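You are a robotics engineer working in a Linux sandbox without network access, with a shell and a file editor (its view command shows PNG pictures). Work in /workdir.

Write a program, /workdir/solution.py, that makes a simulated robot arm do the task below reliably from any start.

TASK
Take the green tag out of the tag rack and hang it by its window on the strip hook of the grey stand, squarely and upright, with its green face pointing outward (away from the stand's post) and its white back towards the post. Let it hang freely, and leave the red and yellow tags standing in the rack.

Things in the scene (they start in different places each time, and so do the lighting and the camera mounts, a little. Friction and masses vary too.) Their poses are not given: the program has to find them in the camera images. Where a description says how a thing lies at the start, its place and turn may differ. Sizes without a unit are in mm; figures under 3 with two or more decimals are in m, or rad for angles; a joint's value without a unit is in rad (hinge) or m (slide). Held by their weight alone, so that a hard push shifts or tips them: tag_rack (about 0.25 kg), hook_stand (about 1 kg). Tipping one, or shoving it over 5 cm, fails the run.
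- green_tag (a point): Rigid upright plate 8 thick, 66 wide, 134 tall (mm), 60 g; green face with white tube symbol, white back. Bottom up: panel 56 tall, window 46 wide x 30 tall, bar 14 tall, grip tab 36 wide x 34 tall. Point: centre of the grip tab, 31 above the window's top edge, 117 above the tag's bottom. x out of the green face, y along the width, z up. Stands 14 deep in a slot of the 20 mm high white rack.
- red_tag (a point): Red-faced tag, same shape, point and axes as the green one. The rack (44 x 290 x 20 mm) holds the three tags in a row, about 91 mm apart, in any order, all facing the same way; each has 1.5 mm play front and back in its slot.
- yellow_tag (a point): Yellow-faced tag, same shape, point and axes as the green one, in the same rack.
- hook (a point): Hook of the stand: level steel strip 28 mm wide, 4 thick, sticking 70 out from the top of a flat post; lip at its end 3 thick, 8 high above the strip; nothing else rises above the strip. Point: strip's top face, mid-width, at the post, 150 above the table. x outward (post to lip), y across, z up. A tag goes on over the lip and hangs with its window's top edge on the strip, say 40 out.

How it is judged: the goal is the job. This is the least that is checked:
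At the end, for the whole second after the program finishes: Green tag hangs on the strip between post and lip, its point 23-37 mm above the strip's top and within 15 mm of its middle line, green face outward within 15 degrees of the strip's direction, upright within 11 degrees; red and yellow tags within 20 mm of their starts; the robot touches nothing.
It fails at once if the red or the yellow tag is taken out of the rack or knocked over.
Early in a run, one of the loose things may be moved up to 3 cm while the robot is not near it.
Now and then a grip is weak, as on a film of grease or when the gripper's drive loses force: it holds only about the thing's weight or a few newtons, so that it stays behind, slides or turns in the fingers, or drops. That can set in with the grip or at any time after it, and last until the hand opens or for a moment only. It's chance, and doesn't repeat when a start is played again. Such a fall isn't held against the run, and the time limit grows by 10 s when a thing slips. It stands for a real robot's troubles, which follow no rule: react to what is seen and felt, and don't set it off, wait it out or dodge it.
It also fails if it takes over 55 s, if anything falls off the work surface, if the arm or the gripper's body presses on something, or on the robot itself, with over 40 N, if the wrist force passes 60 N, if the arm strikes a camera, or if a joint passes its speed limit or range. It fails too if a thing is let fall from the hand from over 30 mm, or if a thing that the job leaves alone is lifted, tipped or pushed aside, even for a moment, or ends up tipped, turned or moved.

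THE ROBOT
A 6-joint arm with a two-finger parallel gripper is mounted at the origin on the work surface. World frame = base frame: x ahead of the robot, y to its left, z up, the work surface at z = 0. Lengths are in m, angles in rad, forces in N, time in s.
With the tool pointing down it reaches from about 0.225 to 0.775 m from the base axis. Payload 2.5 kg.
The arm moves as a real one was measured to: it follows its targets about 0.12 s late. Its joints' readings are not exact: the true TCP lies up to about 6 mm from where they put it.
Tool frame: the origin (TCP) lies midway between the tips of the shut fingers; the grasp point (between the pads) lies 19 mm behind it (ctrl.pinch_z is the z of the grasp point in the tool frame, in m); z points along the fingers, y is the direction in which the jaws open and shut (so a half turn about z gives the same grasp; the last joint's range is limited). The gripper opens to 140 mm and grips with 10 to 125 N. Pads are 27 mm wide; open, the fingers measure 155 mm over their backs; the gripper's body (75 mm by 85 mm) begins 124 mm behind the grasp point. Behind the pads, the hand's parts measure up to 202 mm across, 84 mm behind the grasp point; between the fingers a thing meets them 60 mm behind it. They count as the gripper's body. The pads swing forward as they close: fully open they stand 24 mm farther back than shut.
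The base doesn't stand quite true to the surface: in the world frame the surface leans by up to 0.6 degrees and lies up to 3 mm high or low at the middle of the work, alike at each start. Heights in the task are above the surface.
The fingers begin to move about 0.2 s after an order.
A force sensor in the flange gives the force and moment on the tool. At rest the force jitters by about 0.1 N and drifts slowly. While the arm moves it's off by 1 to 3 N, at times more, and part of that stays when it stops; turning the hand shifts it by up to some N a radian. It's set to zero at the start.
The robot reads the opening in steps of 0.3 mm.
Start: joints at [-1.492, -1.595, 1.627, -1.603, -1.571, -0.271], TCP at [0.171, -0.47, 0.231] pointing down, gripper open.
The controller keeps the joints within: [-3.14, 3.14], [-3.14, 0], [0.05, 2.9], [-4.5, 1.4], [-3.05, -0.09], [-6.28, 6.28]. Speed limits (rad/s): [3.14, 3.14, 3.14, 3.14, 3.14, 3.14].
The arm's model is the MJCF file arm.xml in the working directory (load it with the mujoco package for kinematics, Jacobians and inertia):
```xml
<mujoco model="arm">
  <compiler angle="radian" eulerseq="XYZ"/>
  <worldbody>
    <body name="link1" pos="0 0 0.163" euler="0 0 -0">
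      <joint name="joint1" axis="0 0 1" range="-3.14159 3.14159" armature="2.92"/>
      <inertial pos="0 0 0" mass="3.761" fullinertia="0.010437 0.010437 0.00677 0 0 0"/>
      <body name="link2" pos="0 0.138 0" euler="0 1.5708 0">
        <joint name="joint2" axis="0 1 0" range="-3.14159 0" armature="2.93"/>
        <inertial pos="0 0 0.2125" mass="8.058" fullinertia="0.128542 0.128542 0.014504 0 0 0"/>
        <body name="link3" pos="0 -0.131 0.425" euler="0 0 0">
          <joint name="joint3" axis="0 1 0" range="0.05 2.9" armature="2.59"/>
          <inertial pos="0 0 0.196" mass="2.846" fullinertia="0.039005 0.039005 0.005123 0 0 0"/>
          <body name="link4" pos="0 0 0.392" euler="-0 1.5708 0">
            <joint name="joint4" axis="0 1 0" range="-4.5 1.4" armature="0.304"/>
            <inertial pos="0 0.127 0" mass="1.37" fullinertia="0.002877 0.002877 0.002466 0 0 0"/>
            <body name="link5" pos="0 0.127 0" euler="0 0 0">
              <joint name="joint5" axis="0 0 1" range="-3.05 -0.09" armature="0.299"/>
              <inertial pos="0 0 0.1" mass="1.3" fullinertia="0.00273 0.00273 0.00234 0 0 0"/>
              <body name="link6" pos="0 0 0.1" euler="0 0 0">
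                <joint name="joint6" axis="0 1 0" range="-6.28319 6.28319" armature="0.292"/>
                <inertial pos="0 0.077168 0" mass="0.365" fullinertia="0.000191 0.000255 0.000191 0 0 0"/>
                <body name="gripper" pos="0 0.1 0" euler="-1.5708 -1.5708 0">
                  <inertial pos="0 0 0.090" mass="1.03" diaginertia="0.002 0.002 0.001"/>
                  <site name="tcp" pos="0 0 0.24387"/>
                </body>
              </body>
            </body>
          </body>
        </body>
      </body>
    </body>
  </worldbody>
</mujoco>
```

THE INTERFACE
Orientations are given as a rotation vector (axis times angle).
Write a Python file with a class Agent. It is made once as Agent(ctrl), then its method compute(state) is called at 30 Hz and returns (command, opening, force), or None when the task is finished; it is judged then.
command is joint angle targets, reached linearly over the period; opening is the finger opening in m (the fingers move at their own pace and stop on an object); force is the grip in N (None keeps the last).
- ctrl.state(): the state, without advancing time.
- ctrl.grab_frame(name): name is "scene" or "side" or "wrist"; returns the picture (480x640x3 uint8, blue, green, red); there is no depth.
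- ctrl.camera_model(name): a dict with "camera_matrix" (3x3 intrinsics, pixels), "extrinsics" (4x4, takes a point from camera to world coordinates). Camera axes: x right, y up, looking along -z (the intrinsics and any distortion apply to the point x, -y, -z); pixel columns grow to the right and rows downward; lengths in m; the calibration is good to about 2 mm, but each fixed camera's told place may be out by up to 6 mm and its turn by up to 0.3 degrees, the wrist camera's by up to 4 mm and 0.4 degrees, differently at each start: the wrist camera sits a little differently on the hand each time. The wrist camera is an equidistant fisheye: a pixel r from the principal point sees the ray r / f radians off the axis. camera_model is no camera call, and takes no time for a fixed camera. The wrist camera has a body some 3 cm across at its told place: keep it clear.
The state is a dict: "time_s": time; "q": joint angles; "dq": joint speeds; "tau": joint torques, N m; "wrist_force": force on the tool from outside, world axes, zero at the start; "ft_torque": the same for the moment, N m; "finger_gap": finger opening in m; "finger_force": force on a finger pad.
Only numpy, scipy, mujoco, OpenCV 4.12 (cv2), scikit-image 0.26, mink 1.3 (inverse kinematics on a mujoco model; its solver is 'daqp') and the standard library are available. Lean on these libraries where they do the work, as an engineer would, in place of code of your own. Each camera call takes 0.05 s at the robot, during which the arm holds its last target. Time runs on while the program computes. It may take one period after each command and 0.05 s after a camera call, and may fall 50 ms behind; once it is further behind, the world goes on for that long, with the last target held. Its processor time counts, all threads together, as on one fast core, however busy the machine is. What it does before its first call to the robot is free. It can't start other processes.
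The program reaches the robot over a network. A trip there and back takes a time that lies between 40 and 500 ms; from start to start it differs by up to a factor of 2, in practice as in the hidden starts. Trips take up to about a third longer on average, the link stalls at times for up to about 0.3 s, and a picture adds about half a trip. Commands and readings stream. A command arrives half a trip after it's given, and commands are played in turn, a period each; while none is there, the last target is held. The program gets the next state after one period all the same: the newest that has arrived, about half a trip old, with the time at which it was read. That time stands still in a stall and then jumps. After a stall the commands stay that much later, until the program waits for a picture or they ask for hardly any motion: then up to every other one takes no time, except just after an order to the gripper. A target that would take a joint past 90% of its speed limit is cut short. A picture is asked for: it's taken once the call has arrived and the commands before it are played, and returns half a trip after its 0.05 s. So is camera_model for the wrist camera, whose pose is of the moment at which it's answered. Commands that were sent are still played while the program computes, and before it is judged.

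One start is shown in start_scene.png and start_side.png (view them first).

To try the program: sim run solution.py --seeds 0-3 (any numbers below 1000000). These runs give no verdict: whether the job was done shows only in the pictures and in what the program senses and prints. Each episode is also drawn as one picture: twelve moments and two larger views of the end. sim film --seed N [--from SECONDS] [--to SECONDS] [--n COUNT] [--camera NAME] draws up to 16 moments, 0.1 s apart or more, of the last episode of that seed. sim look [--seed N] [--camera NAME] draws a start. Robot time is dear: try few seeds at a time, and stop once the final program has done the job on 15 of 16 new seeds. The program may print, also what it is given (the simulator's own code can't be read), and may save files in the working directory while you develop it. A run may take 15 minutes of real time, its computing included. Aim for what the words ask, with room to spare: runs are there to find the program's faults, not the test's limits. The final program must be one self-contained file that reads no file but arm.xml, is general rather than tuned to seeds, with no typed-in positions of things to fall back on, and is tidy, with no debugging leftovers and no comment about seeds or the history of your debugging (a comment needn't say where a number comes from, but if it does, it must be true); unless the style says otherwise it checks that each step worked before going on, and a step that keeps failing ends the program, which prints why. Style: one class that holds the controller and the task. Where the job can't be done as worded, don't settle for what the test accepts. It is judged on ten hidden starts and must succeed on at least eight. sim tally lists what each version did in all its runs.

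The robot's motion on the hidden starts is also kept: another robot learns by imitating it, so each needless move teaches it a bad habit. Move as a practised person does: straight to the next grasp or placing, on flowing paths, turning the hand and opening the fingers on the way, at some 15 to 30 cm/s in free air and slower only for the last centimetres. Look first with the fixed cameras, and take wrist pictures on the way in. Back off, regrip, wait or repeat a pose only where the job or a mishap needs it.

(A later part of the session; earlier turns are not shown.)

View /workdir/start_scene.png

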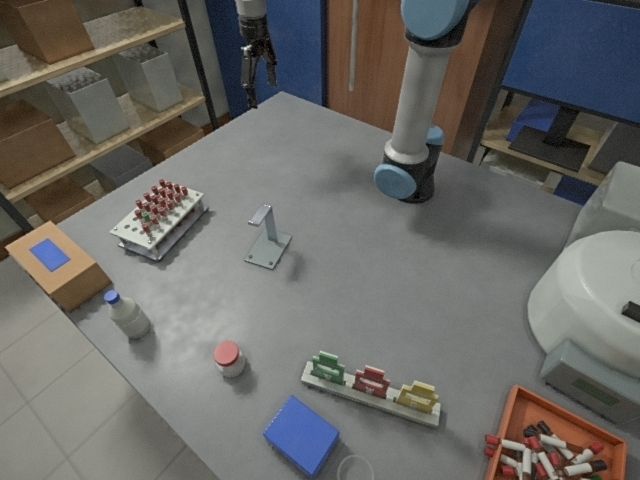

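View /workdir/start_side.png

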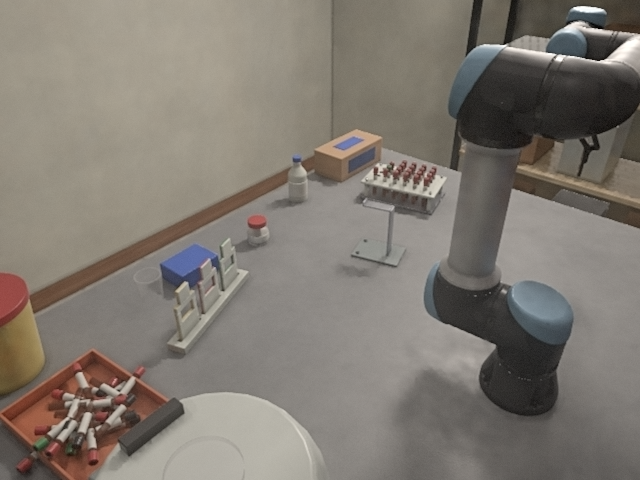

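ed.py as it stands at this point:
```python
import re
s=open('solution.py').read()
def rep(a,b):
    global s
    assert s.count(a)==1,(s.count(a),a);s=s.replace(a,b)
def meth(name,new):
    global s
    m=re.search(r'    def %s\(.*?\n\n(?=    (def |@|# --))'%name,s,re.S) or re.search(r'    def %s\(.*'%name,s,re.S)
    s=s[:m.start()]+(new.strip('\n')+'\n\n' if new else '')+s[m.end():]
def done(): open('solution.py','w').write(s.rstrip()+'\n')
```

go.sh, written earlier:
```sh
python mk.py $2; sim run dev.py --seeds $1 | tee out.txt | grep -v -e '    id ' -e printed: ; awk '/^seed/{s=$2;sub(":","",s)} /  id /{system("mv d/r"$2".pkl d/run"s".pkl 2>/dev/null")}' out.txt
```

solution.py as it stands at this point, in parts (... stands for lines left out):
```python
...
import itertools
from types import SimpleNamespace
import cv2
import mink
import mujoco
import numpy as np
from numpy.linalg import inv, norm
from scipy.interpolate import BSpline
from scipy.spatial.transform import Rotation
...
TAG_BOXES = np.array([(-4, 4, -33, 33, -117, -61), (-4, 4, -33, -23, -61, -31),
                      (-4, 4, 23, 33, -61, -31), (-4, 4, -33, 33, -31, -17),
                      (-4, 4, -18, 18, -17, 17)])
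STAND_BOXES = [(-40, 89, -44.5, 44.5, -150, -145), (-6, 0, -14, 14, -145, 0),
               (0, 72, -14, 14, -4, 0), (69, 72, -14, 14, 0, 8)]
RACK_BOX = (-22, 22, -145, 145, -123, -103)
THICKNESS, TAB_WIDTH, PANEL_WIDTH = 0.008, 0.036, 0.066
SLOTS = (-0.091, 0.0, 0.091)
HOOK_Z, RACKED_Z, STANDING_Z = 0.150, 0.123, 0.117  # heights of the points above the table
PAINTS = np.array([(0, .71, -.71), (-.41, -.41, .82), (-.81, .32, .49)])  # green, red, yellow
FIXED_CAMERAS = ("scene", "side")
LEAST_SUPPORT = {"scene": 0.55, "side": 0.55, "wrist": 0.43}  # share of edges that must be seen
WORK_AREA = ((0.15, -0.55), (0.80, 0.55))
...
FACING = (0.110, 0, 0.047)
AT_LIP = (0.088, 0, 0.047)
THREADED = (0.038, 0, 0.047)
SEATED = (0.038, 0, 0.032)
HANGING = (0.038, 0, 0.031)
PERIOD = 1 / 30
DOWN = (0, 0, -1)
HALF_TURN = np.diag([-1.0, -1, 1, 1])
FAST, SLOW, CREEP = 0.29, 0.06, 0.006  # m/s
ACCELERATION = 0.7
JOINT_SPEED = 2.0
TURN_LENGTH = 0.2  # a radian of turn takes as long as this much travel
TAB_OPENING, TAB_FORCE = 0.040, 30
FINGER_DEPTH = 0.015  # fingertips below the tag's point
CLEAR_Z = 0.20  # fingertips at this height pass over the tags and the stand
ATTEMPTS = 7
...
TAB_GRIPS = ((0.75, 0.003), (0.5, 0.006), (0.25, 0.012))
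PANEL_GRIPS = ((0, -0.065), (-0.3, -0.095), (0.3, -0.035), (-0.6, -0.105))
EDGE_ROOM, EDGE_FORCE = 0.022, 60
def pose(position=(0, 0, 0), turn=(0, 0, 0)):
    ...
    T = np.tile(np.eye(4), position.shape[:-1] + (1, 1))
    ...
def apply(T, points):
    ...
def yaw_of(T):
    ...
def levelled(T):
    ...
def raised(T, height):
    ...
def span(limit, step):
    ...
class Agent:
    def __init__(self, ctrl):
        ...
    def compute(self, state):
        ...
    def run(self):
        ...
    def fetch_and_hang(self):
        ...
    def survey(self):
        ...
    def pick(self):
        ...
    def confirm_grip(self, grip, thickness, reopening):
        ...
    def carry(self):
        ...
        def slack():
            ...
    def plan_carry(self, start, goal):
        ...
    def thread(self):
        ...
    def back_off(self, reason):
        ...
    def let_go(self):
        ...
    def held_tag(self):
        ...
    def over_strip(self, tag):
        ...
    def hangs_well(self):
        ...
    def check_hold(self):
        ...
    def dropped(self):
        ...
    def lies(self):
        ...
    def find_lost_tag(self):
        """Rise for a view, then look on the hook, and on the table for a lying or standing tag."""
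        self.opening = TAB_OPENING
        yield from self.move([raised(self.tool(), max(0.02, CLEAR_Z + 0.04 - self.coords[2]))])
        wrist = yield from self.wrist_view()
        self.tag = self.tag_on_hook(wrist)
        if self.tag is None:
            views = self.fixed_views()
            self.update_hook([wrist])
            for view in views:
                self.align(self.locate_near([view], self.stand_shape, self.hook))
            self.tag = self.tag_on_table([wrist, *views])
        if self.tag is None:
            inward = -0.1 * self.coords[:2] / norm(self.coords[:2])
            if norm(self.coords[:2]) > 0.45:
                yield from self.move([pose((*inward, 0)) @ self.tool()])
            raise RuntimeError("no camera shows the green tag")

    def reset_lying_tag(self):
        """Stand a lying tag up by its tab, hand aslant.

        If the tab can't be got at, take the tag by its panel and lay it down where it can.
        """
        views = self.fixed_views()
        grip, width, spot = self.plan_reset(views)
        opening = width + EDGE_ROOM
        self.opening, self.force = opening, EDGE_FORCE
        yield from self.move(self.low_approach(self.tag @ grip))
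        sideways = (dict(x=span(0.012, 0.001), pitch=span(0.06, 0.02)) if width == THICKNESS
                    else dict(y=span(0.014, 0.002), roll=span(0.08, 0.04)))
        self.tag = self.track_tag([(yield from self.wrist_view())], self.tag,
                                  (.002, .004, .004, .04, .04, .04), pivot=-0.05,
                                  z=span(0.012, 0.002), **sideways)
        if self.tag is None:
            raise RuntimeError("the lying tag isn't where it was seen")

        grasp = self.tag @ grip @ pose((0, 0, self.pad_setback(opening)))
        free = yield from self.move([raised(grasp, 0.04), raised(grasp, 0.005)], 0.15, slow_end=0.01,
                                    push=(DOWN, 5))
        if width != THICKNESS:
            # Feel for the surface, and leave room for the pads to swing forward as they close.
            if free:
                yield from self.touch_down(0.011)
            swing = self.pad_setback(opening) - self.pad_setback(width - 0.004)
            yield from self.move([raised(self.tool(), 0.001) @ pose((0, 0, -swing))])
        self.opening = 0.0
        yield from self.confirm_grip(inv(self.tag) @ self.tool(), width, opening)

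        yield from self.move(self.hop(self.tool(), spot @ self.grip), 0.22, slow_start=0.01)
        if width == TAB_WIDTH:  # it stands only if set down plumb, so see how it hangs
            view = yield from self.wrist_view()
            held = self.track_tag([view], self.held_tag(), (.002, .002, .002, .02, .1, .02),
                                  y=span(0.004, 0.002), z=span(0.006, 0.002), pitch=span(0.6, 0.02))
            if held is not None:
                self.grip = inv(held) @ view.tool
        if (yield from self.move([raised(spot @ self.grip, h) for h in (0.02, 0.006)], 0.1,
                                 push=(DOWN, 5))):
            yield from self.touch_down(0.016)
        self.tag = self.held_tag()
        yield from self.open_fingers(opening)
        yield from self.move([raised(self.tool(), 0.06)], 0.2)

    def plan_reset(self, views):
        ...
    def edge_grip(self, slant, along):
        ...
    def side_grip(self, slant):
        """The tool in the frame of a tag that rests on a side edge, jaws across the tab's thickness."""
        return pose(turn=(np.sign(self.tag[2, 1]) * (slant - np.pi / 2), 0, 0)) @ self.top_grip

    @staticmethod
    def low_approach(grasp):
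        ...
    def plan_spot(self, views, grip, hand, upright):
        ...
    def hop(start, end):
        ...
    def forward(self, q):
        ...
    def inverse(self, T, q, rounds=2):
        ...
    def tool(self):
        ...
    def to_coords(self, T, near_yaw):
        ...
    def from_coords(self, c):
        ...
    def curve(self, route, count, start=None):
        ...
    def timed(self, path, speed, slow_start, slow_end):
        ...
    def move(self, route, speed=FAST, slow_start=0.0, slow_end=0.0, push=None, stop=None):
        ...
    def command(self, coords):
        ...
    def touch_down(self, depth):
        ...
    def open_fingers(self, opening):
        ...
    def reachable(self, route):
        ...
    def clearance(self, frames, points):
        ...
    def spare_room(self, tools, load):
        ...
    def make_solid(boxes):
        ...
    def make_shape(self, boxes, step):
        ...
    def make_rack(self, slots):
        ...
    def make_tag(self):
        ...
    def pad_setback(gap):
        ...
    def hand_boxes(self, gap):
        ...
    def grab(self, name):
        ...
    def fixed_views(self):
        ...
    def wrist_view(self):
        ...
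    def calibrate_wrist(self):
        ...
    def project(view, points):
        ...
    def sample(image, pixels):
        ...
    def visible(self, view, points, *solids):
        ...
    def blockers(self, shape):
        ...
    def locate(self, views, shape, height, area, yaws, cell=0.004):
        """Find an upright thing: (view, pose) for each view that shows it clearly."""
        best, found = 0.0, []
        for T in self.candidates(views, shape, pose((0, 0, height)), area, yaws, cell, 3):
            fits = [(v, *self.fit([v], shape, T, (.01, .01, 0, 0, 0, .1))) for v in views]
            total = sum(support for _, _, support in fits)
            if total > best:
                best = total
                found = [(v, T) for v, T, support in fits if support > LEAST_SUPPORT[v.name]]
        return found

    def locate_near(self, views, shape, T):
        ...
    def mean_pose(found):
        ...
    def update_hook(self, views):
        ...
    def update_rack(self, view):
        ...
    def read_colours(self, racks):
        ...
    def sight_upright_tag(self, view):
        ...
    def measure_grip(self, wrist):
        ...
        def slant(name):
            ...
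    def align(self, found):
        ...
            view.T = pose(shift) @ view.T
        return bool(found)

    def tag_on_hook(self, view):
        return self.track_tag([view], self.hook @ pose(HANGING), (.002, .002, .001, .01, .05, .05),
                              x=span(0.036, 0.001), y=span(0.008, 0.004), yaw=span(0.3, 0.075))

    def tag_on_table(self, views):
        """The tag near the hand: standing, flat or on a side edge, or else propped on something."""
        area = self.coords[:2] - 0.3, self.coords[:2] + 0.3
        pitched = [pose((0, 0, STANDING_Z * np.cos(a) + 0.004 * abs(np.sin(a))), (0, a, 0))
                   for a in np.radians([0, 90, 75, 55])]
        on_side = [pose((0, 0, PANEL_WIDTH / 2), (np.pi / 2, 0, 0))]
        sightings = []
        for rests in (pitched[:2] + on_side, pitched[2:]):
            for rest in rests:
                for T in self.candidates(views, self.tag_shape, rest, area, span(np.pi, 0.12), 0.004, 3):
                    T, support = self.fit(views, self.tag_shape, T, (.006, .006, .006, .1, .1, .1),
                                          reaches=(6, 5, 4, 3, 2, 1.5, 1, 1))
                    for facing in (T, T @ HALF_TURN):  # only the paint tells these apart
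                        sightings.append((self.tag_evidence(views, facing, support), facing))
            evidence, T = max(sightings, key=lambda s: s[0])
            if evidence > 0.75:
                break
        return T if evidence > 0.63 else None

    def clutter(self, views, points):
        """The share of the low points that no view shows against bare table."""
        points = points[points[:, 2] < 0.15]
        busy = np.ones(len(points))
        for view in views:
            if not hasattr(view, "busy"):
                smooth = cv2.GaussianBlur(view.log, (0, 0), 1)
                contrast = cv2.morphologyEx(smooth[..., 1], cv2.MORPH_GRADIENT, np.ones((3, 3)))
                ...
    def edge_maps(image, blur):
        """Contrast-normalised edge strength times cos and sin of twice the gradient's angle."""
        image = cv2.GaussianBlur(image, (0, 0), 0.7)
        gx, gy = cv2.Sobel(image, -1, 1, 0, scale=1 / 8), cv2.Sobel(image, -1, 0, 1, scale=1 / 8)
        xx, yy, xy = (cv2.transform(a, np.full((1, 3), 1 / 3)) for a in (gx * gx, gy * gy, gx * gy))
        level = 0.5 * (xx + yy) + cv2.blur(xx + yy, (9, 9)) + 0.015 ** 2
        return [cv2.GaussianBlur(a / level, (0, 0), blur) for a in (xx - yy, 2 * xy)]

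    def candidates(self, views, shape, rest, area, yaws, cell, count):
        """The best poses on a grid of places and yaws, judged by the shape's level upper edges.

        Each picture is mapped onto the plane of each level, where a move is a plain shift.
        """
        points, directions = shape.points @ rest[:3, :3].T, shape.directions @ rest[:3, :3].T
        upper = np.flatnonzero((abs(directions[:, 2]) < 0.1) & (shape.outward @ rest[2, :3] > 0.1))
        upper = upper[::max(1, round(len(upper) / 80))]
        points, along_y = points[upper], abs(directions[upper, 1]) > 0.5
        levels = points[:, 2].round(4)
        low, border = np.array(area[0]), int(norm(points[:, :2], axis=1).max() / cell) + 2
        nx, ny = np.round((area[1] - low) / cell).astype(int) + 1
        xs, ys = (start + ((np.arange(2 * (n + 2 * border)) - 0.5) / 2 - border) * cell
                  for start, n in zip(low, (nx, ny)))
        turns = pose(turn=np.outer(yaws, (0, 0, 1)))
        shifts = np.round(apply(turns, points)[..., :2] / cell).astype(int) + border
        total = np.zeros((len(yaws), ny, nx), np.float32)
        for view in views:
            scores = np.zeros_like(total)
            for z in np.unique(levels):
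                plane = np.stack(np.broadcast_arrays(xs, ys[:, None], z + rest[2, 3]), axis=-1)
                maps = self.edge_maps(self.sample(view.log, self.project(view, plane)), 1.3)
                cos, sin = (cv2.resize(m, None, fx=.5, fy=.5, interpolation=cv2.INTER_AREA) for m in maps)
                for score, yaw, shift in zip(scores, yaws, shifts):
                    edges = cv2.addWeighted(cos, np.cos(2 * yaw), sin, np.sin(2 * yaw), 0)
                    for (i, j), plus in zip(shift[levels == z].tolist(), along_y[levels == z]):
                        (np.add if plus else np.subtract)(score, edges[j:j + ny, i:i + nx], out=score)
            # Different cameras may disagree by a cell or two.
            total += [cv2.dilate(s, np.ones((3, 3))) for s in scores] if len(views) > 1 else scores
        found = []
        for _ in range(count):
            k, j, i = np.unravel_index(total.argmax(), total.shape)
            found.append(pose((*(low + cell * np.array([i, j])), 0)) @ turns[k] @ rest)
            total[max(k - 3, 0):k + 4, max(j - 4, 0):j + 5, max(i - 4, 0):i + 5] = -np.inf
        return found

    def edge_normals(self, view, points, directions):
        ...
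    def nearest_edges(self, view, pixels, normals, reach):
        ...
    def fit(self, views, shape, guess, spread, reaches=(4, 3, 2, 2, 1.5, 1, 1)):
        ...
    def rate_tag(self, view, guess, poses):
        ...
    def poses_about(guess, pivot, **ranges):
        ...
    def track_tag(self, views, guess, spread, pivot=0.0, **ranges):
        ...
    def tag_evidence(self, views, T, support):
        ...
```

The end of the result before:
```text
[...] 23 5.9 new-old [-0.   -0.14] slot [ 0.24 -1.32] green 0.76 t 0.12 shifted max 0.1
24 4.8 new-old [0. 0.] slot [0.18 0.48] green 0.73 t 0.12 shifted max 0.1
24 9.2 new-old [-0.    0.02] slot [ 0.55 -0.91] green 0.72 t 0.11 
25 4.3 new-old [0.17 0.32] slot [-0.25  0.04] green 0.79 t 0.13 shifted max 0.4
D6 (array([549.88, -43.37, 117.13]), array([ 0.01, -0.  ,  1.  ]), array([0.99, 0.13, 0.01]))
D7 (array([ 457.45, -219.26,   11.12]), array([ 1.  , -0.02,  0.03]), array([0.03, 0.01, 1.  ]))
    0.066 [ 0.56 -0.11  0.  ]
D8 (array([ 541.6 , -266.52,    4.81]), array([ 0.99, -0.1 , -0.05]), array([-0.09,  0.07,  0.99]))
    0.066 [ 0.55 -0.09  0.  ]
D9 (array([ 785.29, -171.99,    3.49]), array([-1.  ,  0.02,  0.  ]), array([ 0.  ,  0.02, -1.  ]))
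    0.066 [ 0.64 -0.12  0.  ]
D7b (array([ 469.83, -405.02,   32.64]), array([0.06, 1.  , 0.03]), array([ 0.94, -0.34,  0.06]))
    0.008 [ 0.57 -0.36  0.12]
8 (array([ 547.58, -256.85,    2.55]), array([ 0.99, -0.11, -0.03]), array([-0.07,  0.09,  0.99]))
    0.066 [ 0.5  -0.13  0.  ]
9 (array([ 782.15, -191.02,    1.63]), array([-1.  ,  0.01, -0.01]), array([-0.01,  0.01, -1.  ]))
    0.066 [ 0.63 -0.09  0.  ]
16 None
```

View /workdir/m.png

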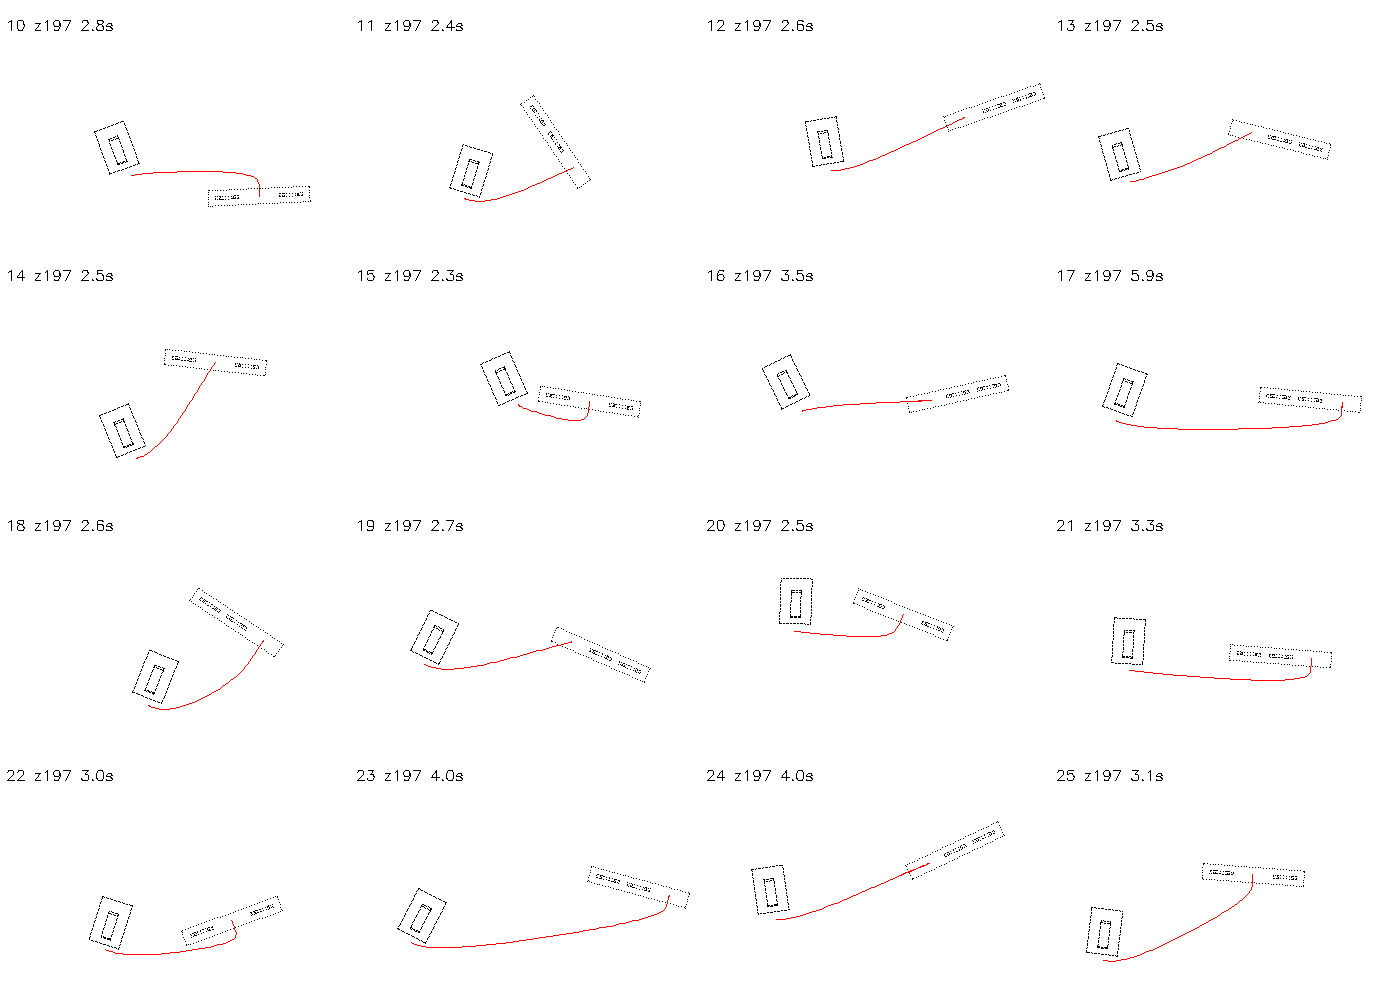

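```bash
cd /workdir; python - <<'E'
from ed import *
meth('tag_on_table','''
    def tag_on_table(self, views):
        """The tag near the hand: in its slot, standing, flat or on a side edge, or else propped up."""
        area = self.coords[:2] - 0.3, self.coords[:2] + 0.3
        pitched = [pose((0, 0, STANDING_Z * np.cos(a) + THICKNESS / 2 * np.sin(a)), (0, a, 0))
                   for a in np.radians([0, 90, 75, 55])]
        on_side = pose((0, 0, PANEL_WIDTH / 2), (np.pi / 2, 0, 0))
        sightings = []
        for rests in ([*pitched[:2], on_side], pitched[2:]):
            guesses = [self.rack @ self.slot]
            for rest in rests:
                guesses += self.candidates(views, self.tag_shape, rest, area, span(np.pi, 0.12), 0.004)
            for guess in guesses:
                T, support = self.fit(views, self.tag_shape, guess, (.006, .006, .006, .1, .1, .1),
                                      reaches=(6, 5, 4, 3, 2, 1.5, 1, 1))
                for facing in (T, T @ HALF_TURN):  # only the paint tells these apart
                    sightings.append((self.tag_evidence(views, facing, support), facing))
            evidence, T = max(sightings, key=lambda s: s[0])
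            if evidence > 0.75:
                break
        return T if evidence > 0.63 else None
''')
rep("area, yaws, cell, 3)","area, yaws, cell)")
rep("yaws, cell, count):","yaws, cell, count=3):")
rep("raised(grasp, 0.005)]","raised(grasp, 0.007)]")
rep("touch_down(0.011)","touch_down(0.013)")
rep("0, 0)) @ self.top_grip\n\n    @staticmethod\n    def low","0, 0)) @ self.top_grip\n\n    @staticmethod\n    def low")
done()
E
cat > h_drop2.py <<'E'
B2=Agent
class Agent(B2):
    def inject(s,r):
        if not hasattr(s,'when'):
            s.when=[('carry',22),('carry',34),('carry',48),('thread',8),('thread',30),('carry',58)][s.id%6];s.t0=None
        if s.t0 is None and s.ph==s.when[0] and s.grip is not None and s.n-s.n0>=s.when[1]: s.t0=s.n;print(' INJECT',s.when)
        if s.t0 and s.n<s.t0+5: return r[0],.012,r[2]
        return r
    def tag_on_table(s,V):
        T=super().tag_on_table(V)
        print(' table',None if T is None else (1000*T[:3,3],100*T[2,:3]))
        if T is not None:
            for v in V:v.rec['fits'].append(T)
        return T
E
bash go.sh 26-31 h_drop2.py | grep -v -e near -e calibrate | sed 's/(forces smoothed.*limit)//'
```

```text
seed 26: ran (18.22 s, 2.83 s of it while the program computed)
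  peaks : {'wrist_N': 2.53, 'joint_speed': 0.29}
     tag 5.6 sight_upright_tag 1 [-0.1 -0.4  0.  -0.   0.5  0.1] sup 0.59 green 0.77 cpu 0.03 True
     INJECT ('carry', 34)
    At 9.6 s: the tag slipped out of the fingers.
     tag 10.6 tag_on_hook 1 [-23.   -8.    0.    0.    0.   17.2] sup 0.00 green 0.00 cpu 0.05 False
     table (array([689.5, 367.5,   2.2]), array([-100. ,   -0.1,   -0. ]))
    At 12.9 s: the tag lies where the hand can't get at it.
    At 13.6 s: the tag lies where the hand can't get at it.
    At 14.4 s: the tag lies where the hand can't get at it.
    At 15.1 s: the tag lies where the hand can't get at it.
    At 15.8 s: the tag lies where the hand can't get at it.
    At 16.7 s: the tag lies where the hand can't get at it.
    Giving up after 7 attempts, for the reasons above.
seed 27: ran (38.58 s, 2.92 s of it while the program computed)
  peaks : {'wrist_N': 19.03, 'joint_speed': 0.47}
     tag 5.3 sight_upright_tag 1 [ 0.4 -1.3 -0.   0.   1.   0.1] sup 0.69 green 0.73 cpu 0.03 True
     INJECT ('carry', 34)
    At 9.3 s: the tag slipped out of the fingers.
     tag 10.5 tag_on_hook 1 [ 24.7   7.6  -0.   -0.    0.  -17.5] sup 0.12 green 0.00 cpu 0.10 False
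     table (array([676. ,  83. ,   0.6]), array([-100. ,   -1. ,   -0.8]))
     tag 15.9 reset_lying_tag 1 [-1.1  2.   1.5 -0.2  1.2 -0.1] sup 0.83 green 0.00 cpu 0.04 True
     contact touch_down 18.025 [675.7  85.    1.2]
     tag 22.4 reset_lying_tag 1 [-0.1  0.  -1.4 -0.1 -2.6  0.2] sup 0.69 green 0.00 cpu 0.06 True
     contact touch_down 24.7 [ 626.1 -119.7  116. ]
     tag 28.3 sight_upright_tag 1 [-3.  -0.1  0.   0.   0.4  0.4] sup 0.65 green 0.87 cpu 0.11 True
     tag 32.9 measure_grip 2 [-0.1 -1.   0.2  1.6  0.1 -0. ] sup 0.71 green 0.84 cpu 0.12 True
     contact touch_down 35.4583 [483.8 -82.  165. ]
     tag 37.0 tag_on_hook 1 [ 0.2 -0.7 -0.1 -0.   0.3  0.8] sup 0.67 green 0.81 cpu 0.13 True
    Done: the green tag hangs on the hook.
seed 28: stopped at 12.46 s: the force at the wrist passed 60 N (12.46 s, 1.04 s of it while the program computed)
  peaks : {'wrist_N': 61.22, 'joint_speed': 0.33}
     tag 5.2 sight_upright_tag 1 [ 0.1  0.4 -0.   0.   1.   0.2] sup 0.69 green 0.77 cpu 0.03 True
     tag 10.7 measure_grip 2 [ 0.1  0.8 -2.7 -0.   0.  -0. ] sup 0.74 green 0.83 cpu 0.11 True
     INJECT ('thread', 30)
     contact thread 12.3667 [ 548.6 -179.   183.8]
seed 29: ran (40.73 s, 2.95 s of it while the program computed)
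  peaks : {'wrist_N': 20.04, 'joint_speed': 0.5}
     tag 6.0 sight_upright_tag 1 [0.1 4.2 0.  0.  0.1 0. ] sup 0.59 green 0.74 cpu 0.03 True
     tag 12.0 measure_grip 2 [  0.1  -3.7 -10.6  -0.4  -0.1   0. ] sup 0.70 green 0.68 cpu 0.10 True
     INJECT ('thread', 8)
    At 13.3 s: the tag slipped out of the fingers.
     tag 14.4 tag_on_hook 1 [32.9 -7.8  0.   0.  -0.6 15.9] sup 0.27 green 0.00 cpu 0.09 False
     table (array([614.8,  23.6,  28.2]), array([   1.2, -100. ,   -0.1]))
     tag 19.4 reset_lying_tag 1 [ 2.7 -0.6 -0.8 -0.6  0.3  1.2] sup 0.76 green 1.00 cpu 0.07 True
     contact touch_down 26.35 [519.1  22.8 103.1]
     tag 29.4 sight_upright_tag 1 [-0.6 -2.8  0.   0.  -0.2  0.8] sup 0.60 green 0.79 cpu 0.09 True
     tag 34.6 measure_grip 2 [-0.1 -0.2 -0.3 -0.  -0.1  0. ] sup 0.70 green 0.69 cpu 0.11 True
     contact touch_down 37.5333 [ 542.3 -129.7  163.3]
     tag 39.1 tag_on_hook 1 [-0.1  0.7  0.  -0.  -0.2 -0.2] sup 0.62 green 0.75 cpu 0.11 True
    Done: the green tag hangs on the hook.
seed 30: ran (48.53 s, 3.2 s of it while the program computed)
  peaks : {'wrist_N': 22.82, 'joint_speed': 0.54}
     tag 4.5 sight_upright_tag 1 [-0.3  0.3  0.  -0.   0.2 -0. ] sup 0.72 green 0.77 cpu 0.04 True
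     INJECT ('carry', 58)
    At 9.1 s: the tag slipped out of the fingers.
     tag 10.1 tag_on_hook 1 [ 31.2   8.4   0.    0.1   0.5 -18. ] sup 0.20 green 0.00 cpu 0.09 False
     table (array([ 741.3, -279.3,    3. ]), array([-100. ,    0.8,    0.8]))
     tag 15.0 reset_lying_tag 1 [-0.9  1.3 -1.1 -0.2  0.4 -0.5] sup 0.79 green 0.01 cpu 0.04 True
     contact touch_down 17.275 [ 677.5 -262.2   -6.2]
     contact touch_down 22.0167 [ 578.5 -137.    -0.6]
     tag 26.1 reset_lying_tag 1 [-0.9  0.4 -0.4 -0.   0.7 -0.7] sup 0.75 green 0.01 cpu 0.05 True
     contact touch_down 28.525 [ 627.6 -107.2    5.1]
     tag 32.3 reset_lying_tag 1 [ 1.9  0.1 -1.6 -0.2 -1.1  0.1] sup 0.76 green 0.06 cpu 0.06 True
     contact touch_down 34.9667 [629.1  47.6 108.4]
     tag 38.4 sight_upright_tag 1 [-4.8  0.2  0.   0.  -0.3  0.3] sup 0.66 green 0.83 cpu 0.14 True
     tag 43.3 measure_grip 2 [-0.2 -0.3 -2.9  0.  -0.1  0. ] sup 0.73 green 0.85 cpu 0.09 True
     contact touch_down 45.55 [ 531.3 -290.8  168.9]
     tag 47.0 tag_on_hook 1 [ 0.1 -0.1  0.  -0.  -0.8 -1.1] sup 0.72 green 0.79 cpu 0.11 True
    Done: the green tag hangs on the hook.
seed 31: ran (44.64 s, 4.07 s of it while the program computed)
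  peaks : {'wrist_N': 53.04, 'joint_speed': 0.39}
     tag 5.6 sight_upright_tag 1 [ 0.6  0.  -0.   0.   1.3  0.1] sup 0.60 green 0.78 cpu 0.03 True
     INJECT ('carry', 58)
    At 10.6 s: the tag slipped out of the fingers.
     tag 11.8 tag_on_hook 1 [34.1 -8.2 -0.  -0.1  0.4 12.3] sup 0.21 green 0.00 cpu 0.11 False
     table (array([441.7,  27. ,   4.1]), array([-100. ,   -0.1,    1.7]))
     tag 17.4 reset_lying_tag 1 [ 0.5 -0.1 -6.8  0.2  0.4  0. ] sup 0.58 green 0.01 cpu 0.04 True
     contact touch_down 20.0917 [456.   26.7   3. ]
     tag 24.1 reset_lying_tag 1 [ 1.6  0.5 -1.2 -0.4 -1.1  0. ] sup 0.70 green -0.53 cpu 0.06 False
     contact touch_down 26.3417 [391.7 -25.6 109.8]
     tag 29.8 sight_upright_tag 1 [-3.3  2.8  0.  -0.  -0.  -5.3] sup 0.43 green 0.34 cpu 0.10 True
     tag 35.0 measure_grip 2 [ 0.1 -4.8 -0.8 -1.4 -0.  -0. ] sup 0.68 green -0.57 cpu 0.10 False
     tag 35.4 measure_grip 2 [ 0.2 -3.9 -3.4 -0.   0.   0. ] sup 0.72 green -0.63 cpu 0.09 False
    At 35.4 s: the cameras don't show how the tag sits in the fingers.
     tag 36.6 measure_grip 2 [ 0.  -4.8 -0.9 -1.4 -0.  -0. ] sup 0.68 green -0.57 cpu 0.09 False
     tag 37.1 measure_grip 2 [ 0.2 -3.9 -3.4  0.   0.   0. ] sup 0.73 green -0.62 cpu 0.08 False
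    At 37.1 s: the cameras don't show how the tag sits in the fingers.
     tag 38.1 measure_grip 2 [ 0.1 -4.8 -0.9 -1.4 -0.  -0. ] sup 0.68 green -0.58 cpu 0.10 False
     tag 38.6 measure_grip 2 [ 0.2 -3.9 -3.4  0.1  0.1  0. ] sup 0.73 green -0.62 cpu 0.08 False
    At 38.6 s: the cameras don't show how the tag sits in the fingers.
     tag 39.6 measure_grip 2 [ 0.1 -4.8 -0.8 -1.3 -0.  -0. ] sup 0.68 green -0.58 cpu 0.09 False
     tag 40.1 measure_grip 2 [ 0.2 -3.9 -3.5 -0.   0.   0. ] sup 0.73 green -0.62 cpu 0.08 False
    At 40.1 s: the cameras don't show how the tag sits in the fingers.
     tag 41.1 measure_grip 2 [ 0.  -4.9 -0.7 -1.3 -0.  -0.1] sup 0.67 green -0.57 cpu 0.09 False
     tag 41.7 measure_grip 2 [ 0.2 -3.8 -3.5  0.   0.1  0. ] sup 0.73 green -0.62 cpu 0.08 False
    At 41.7 s: the cameras don't show how the tag sits in the fingers.
     tag 42.7 measure_grip 2 [ 0.  -5.  -0.9 -1.2 -0.1 -0. ] sup 0.68 green -0.57 cpu 0.08 False
     tag 43.1 measure_grip 2 [ 0.2 -3.9 -3.5  0.1  0.   0. ] sup 0.73 green -0.62 cpu 0.08 False
    At 43.1 s: the cameras don't show how the tag sits in the fingers.
    Giving up after 7 attempts, for the reasons above.
seed 26 drawn, picture: /workdir/pics/film_71_26.png
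seed 27 drawn, picture: /workdir/pics/film_71_27.png
seed 28 drawn, picture: /workdir/pics/film_71_28.png
seed 29 drawn, picture: /workdir/pics/film_71_29.png
seed 30 drawn, picture: /workdir/pics/film_71_30.png
seed 31 drawn, picture: /workdir/pics/film_71_31.png
6 run
```

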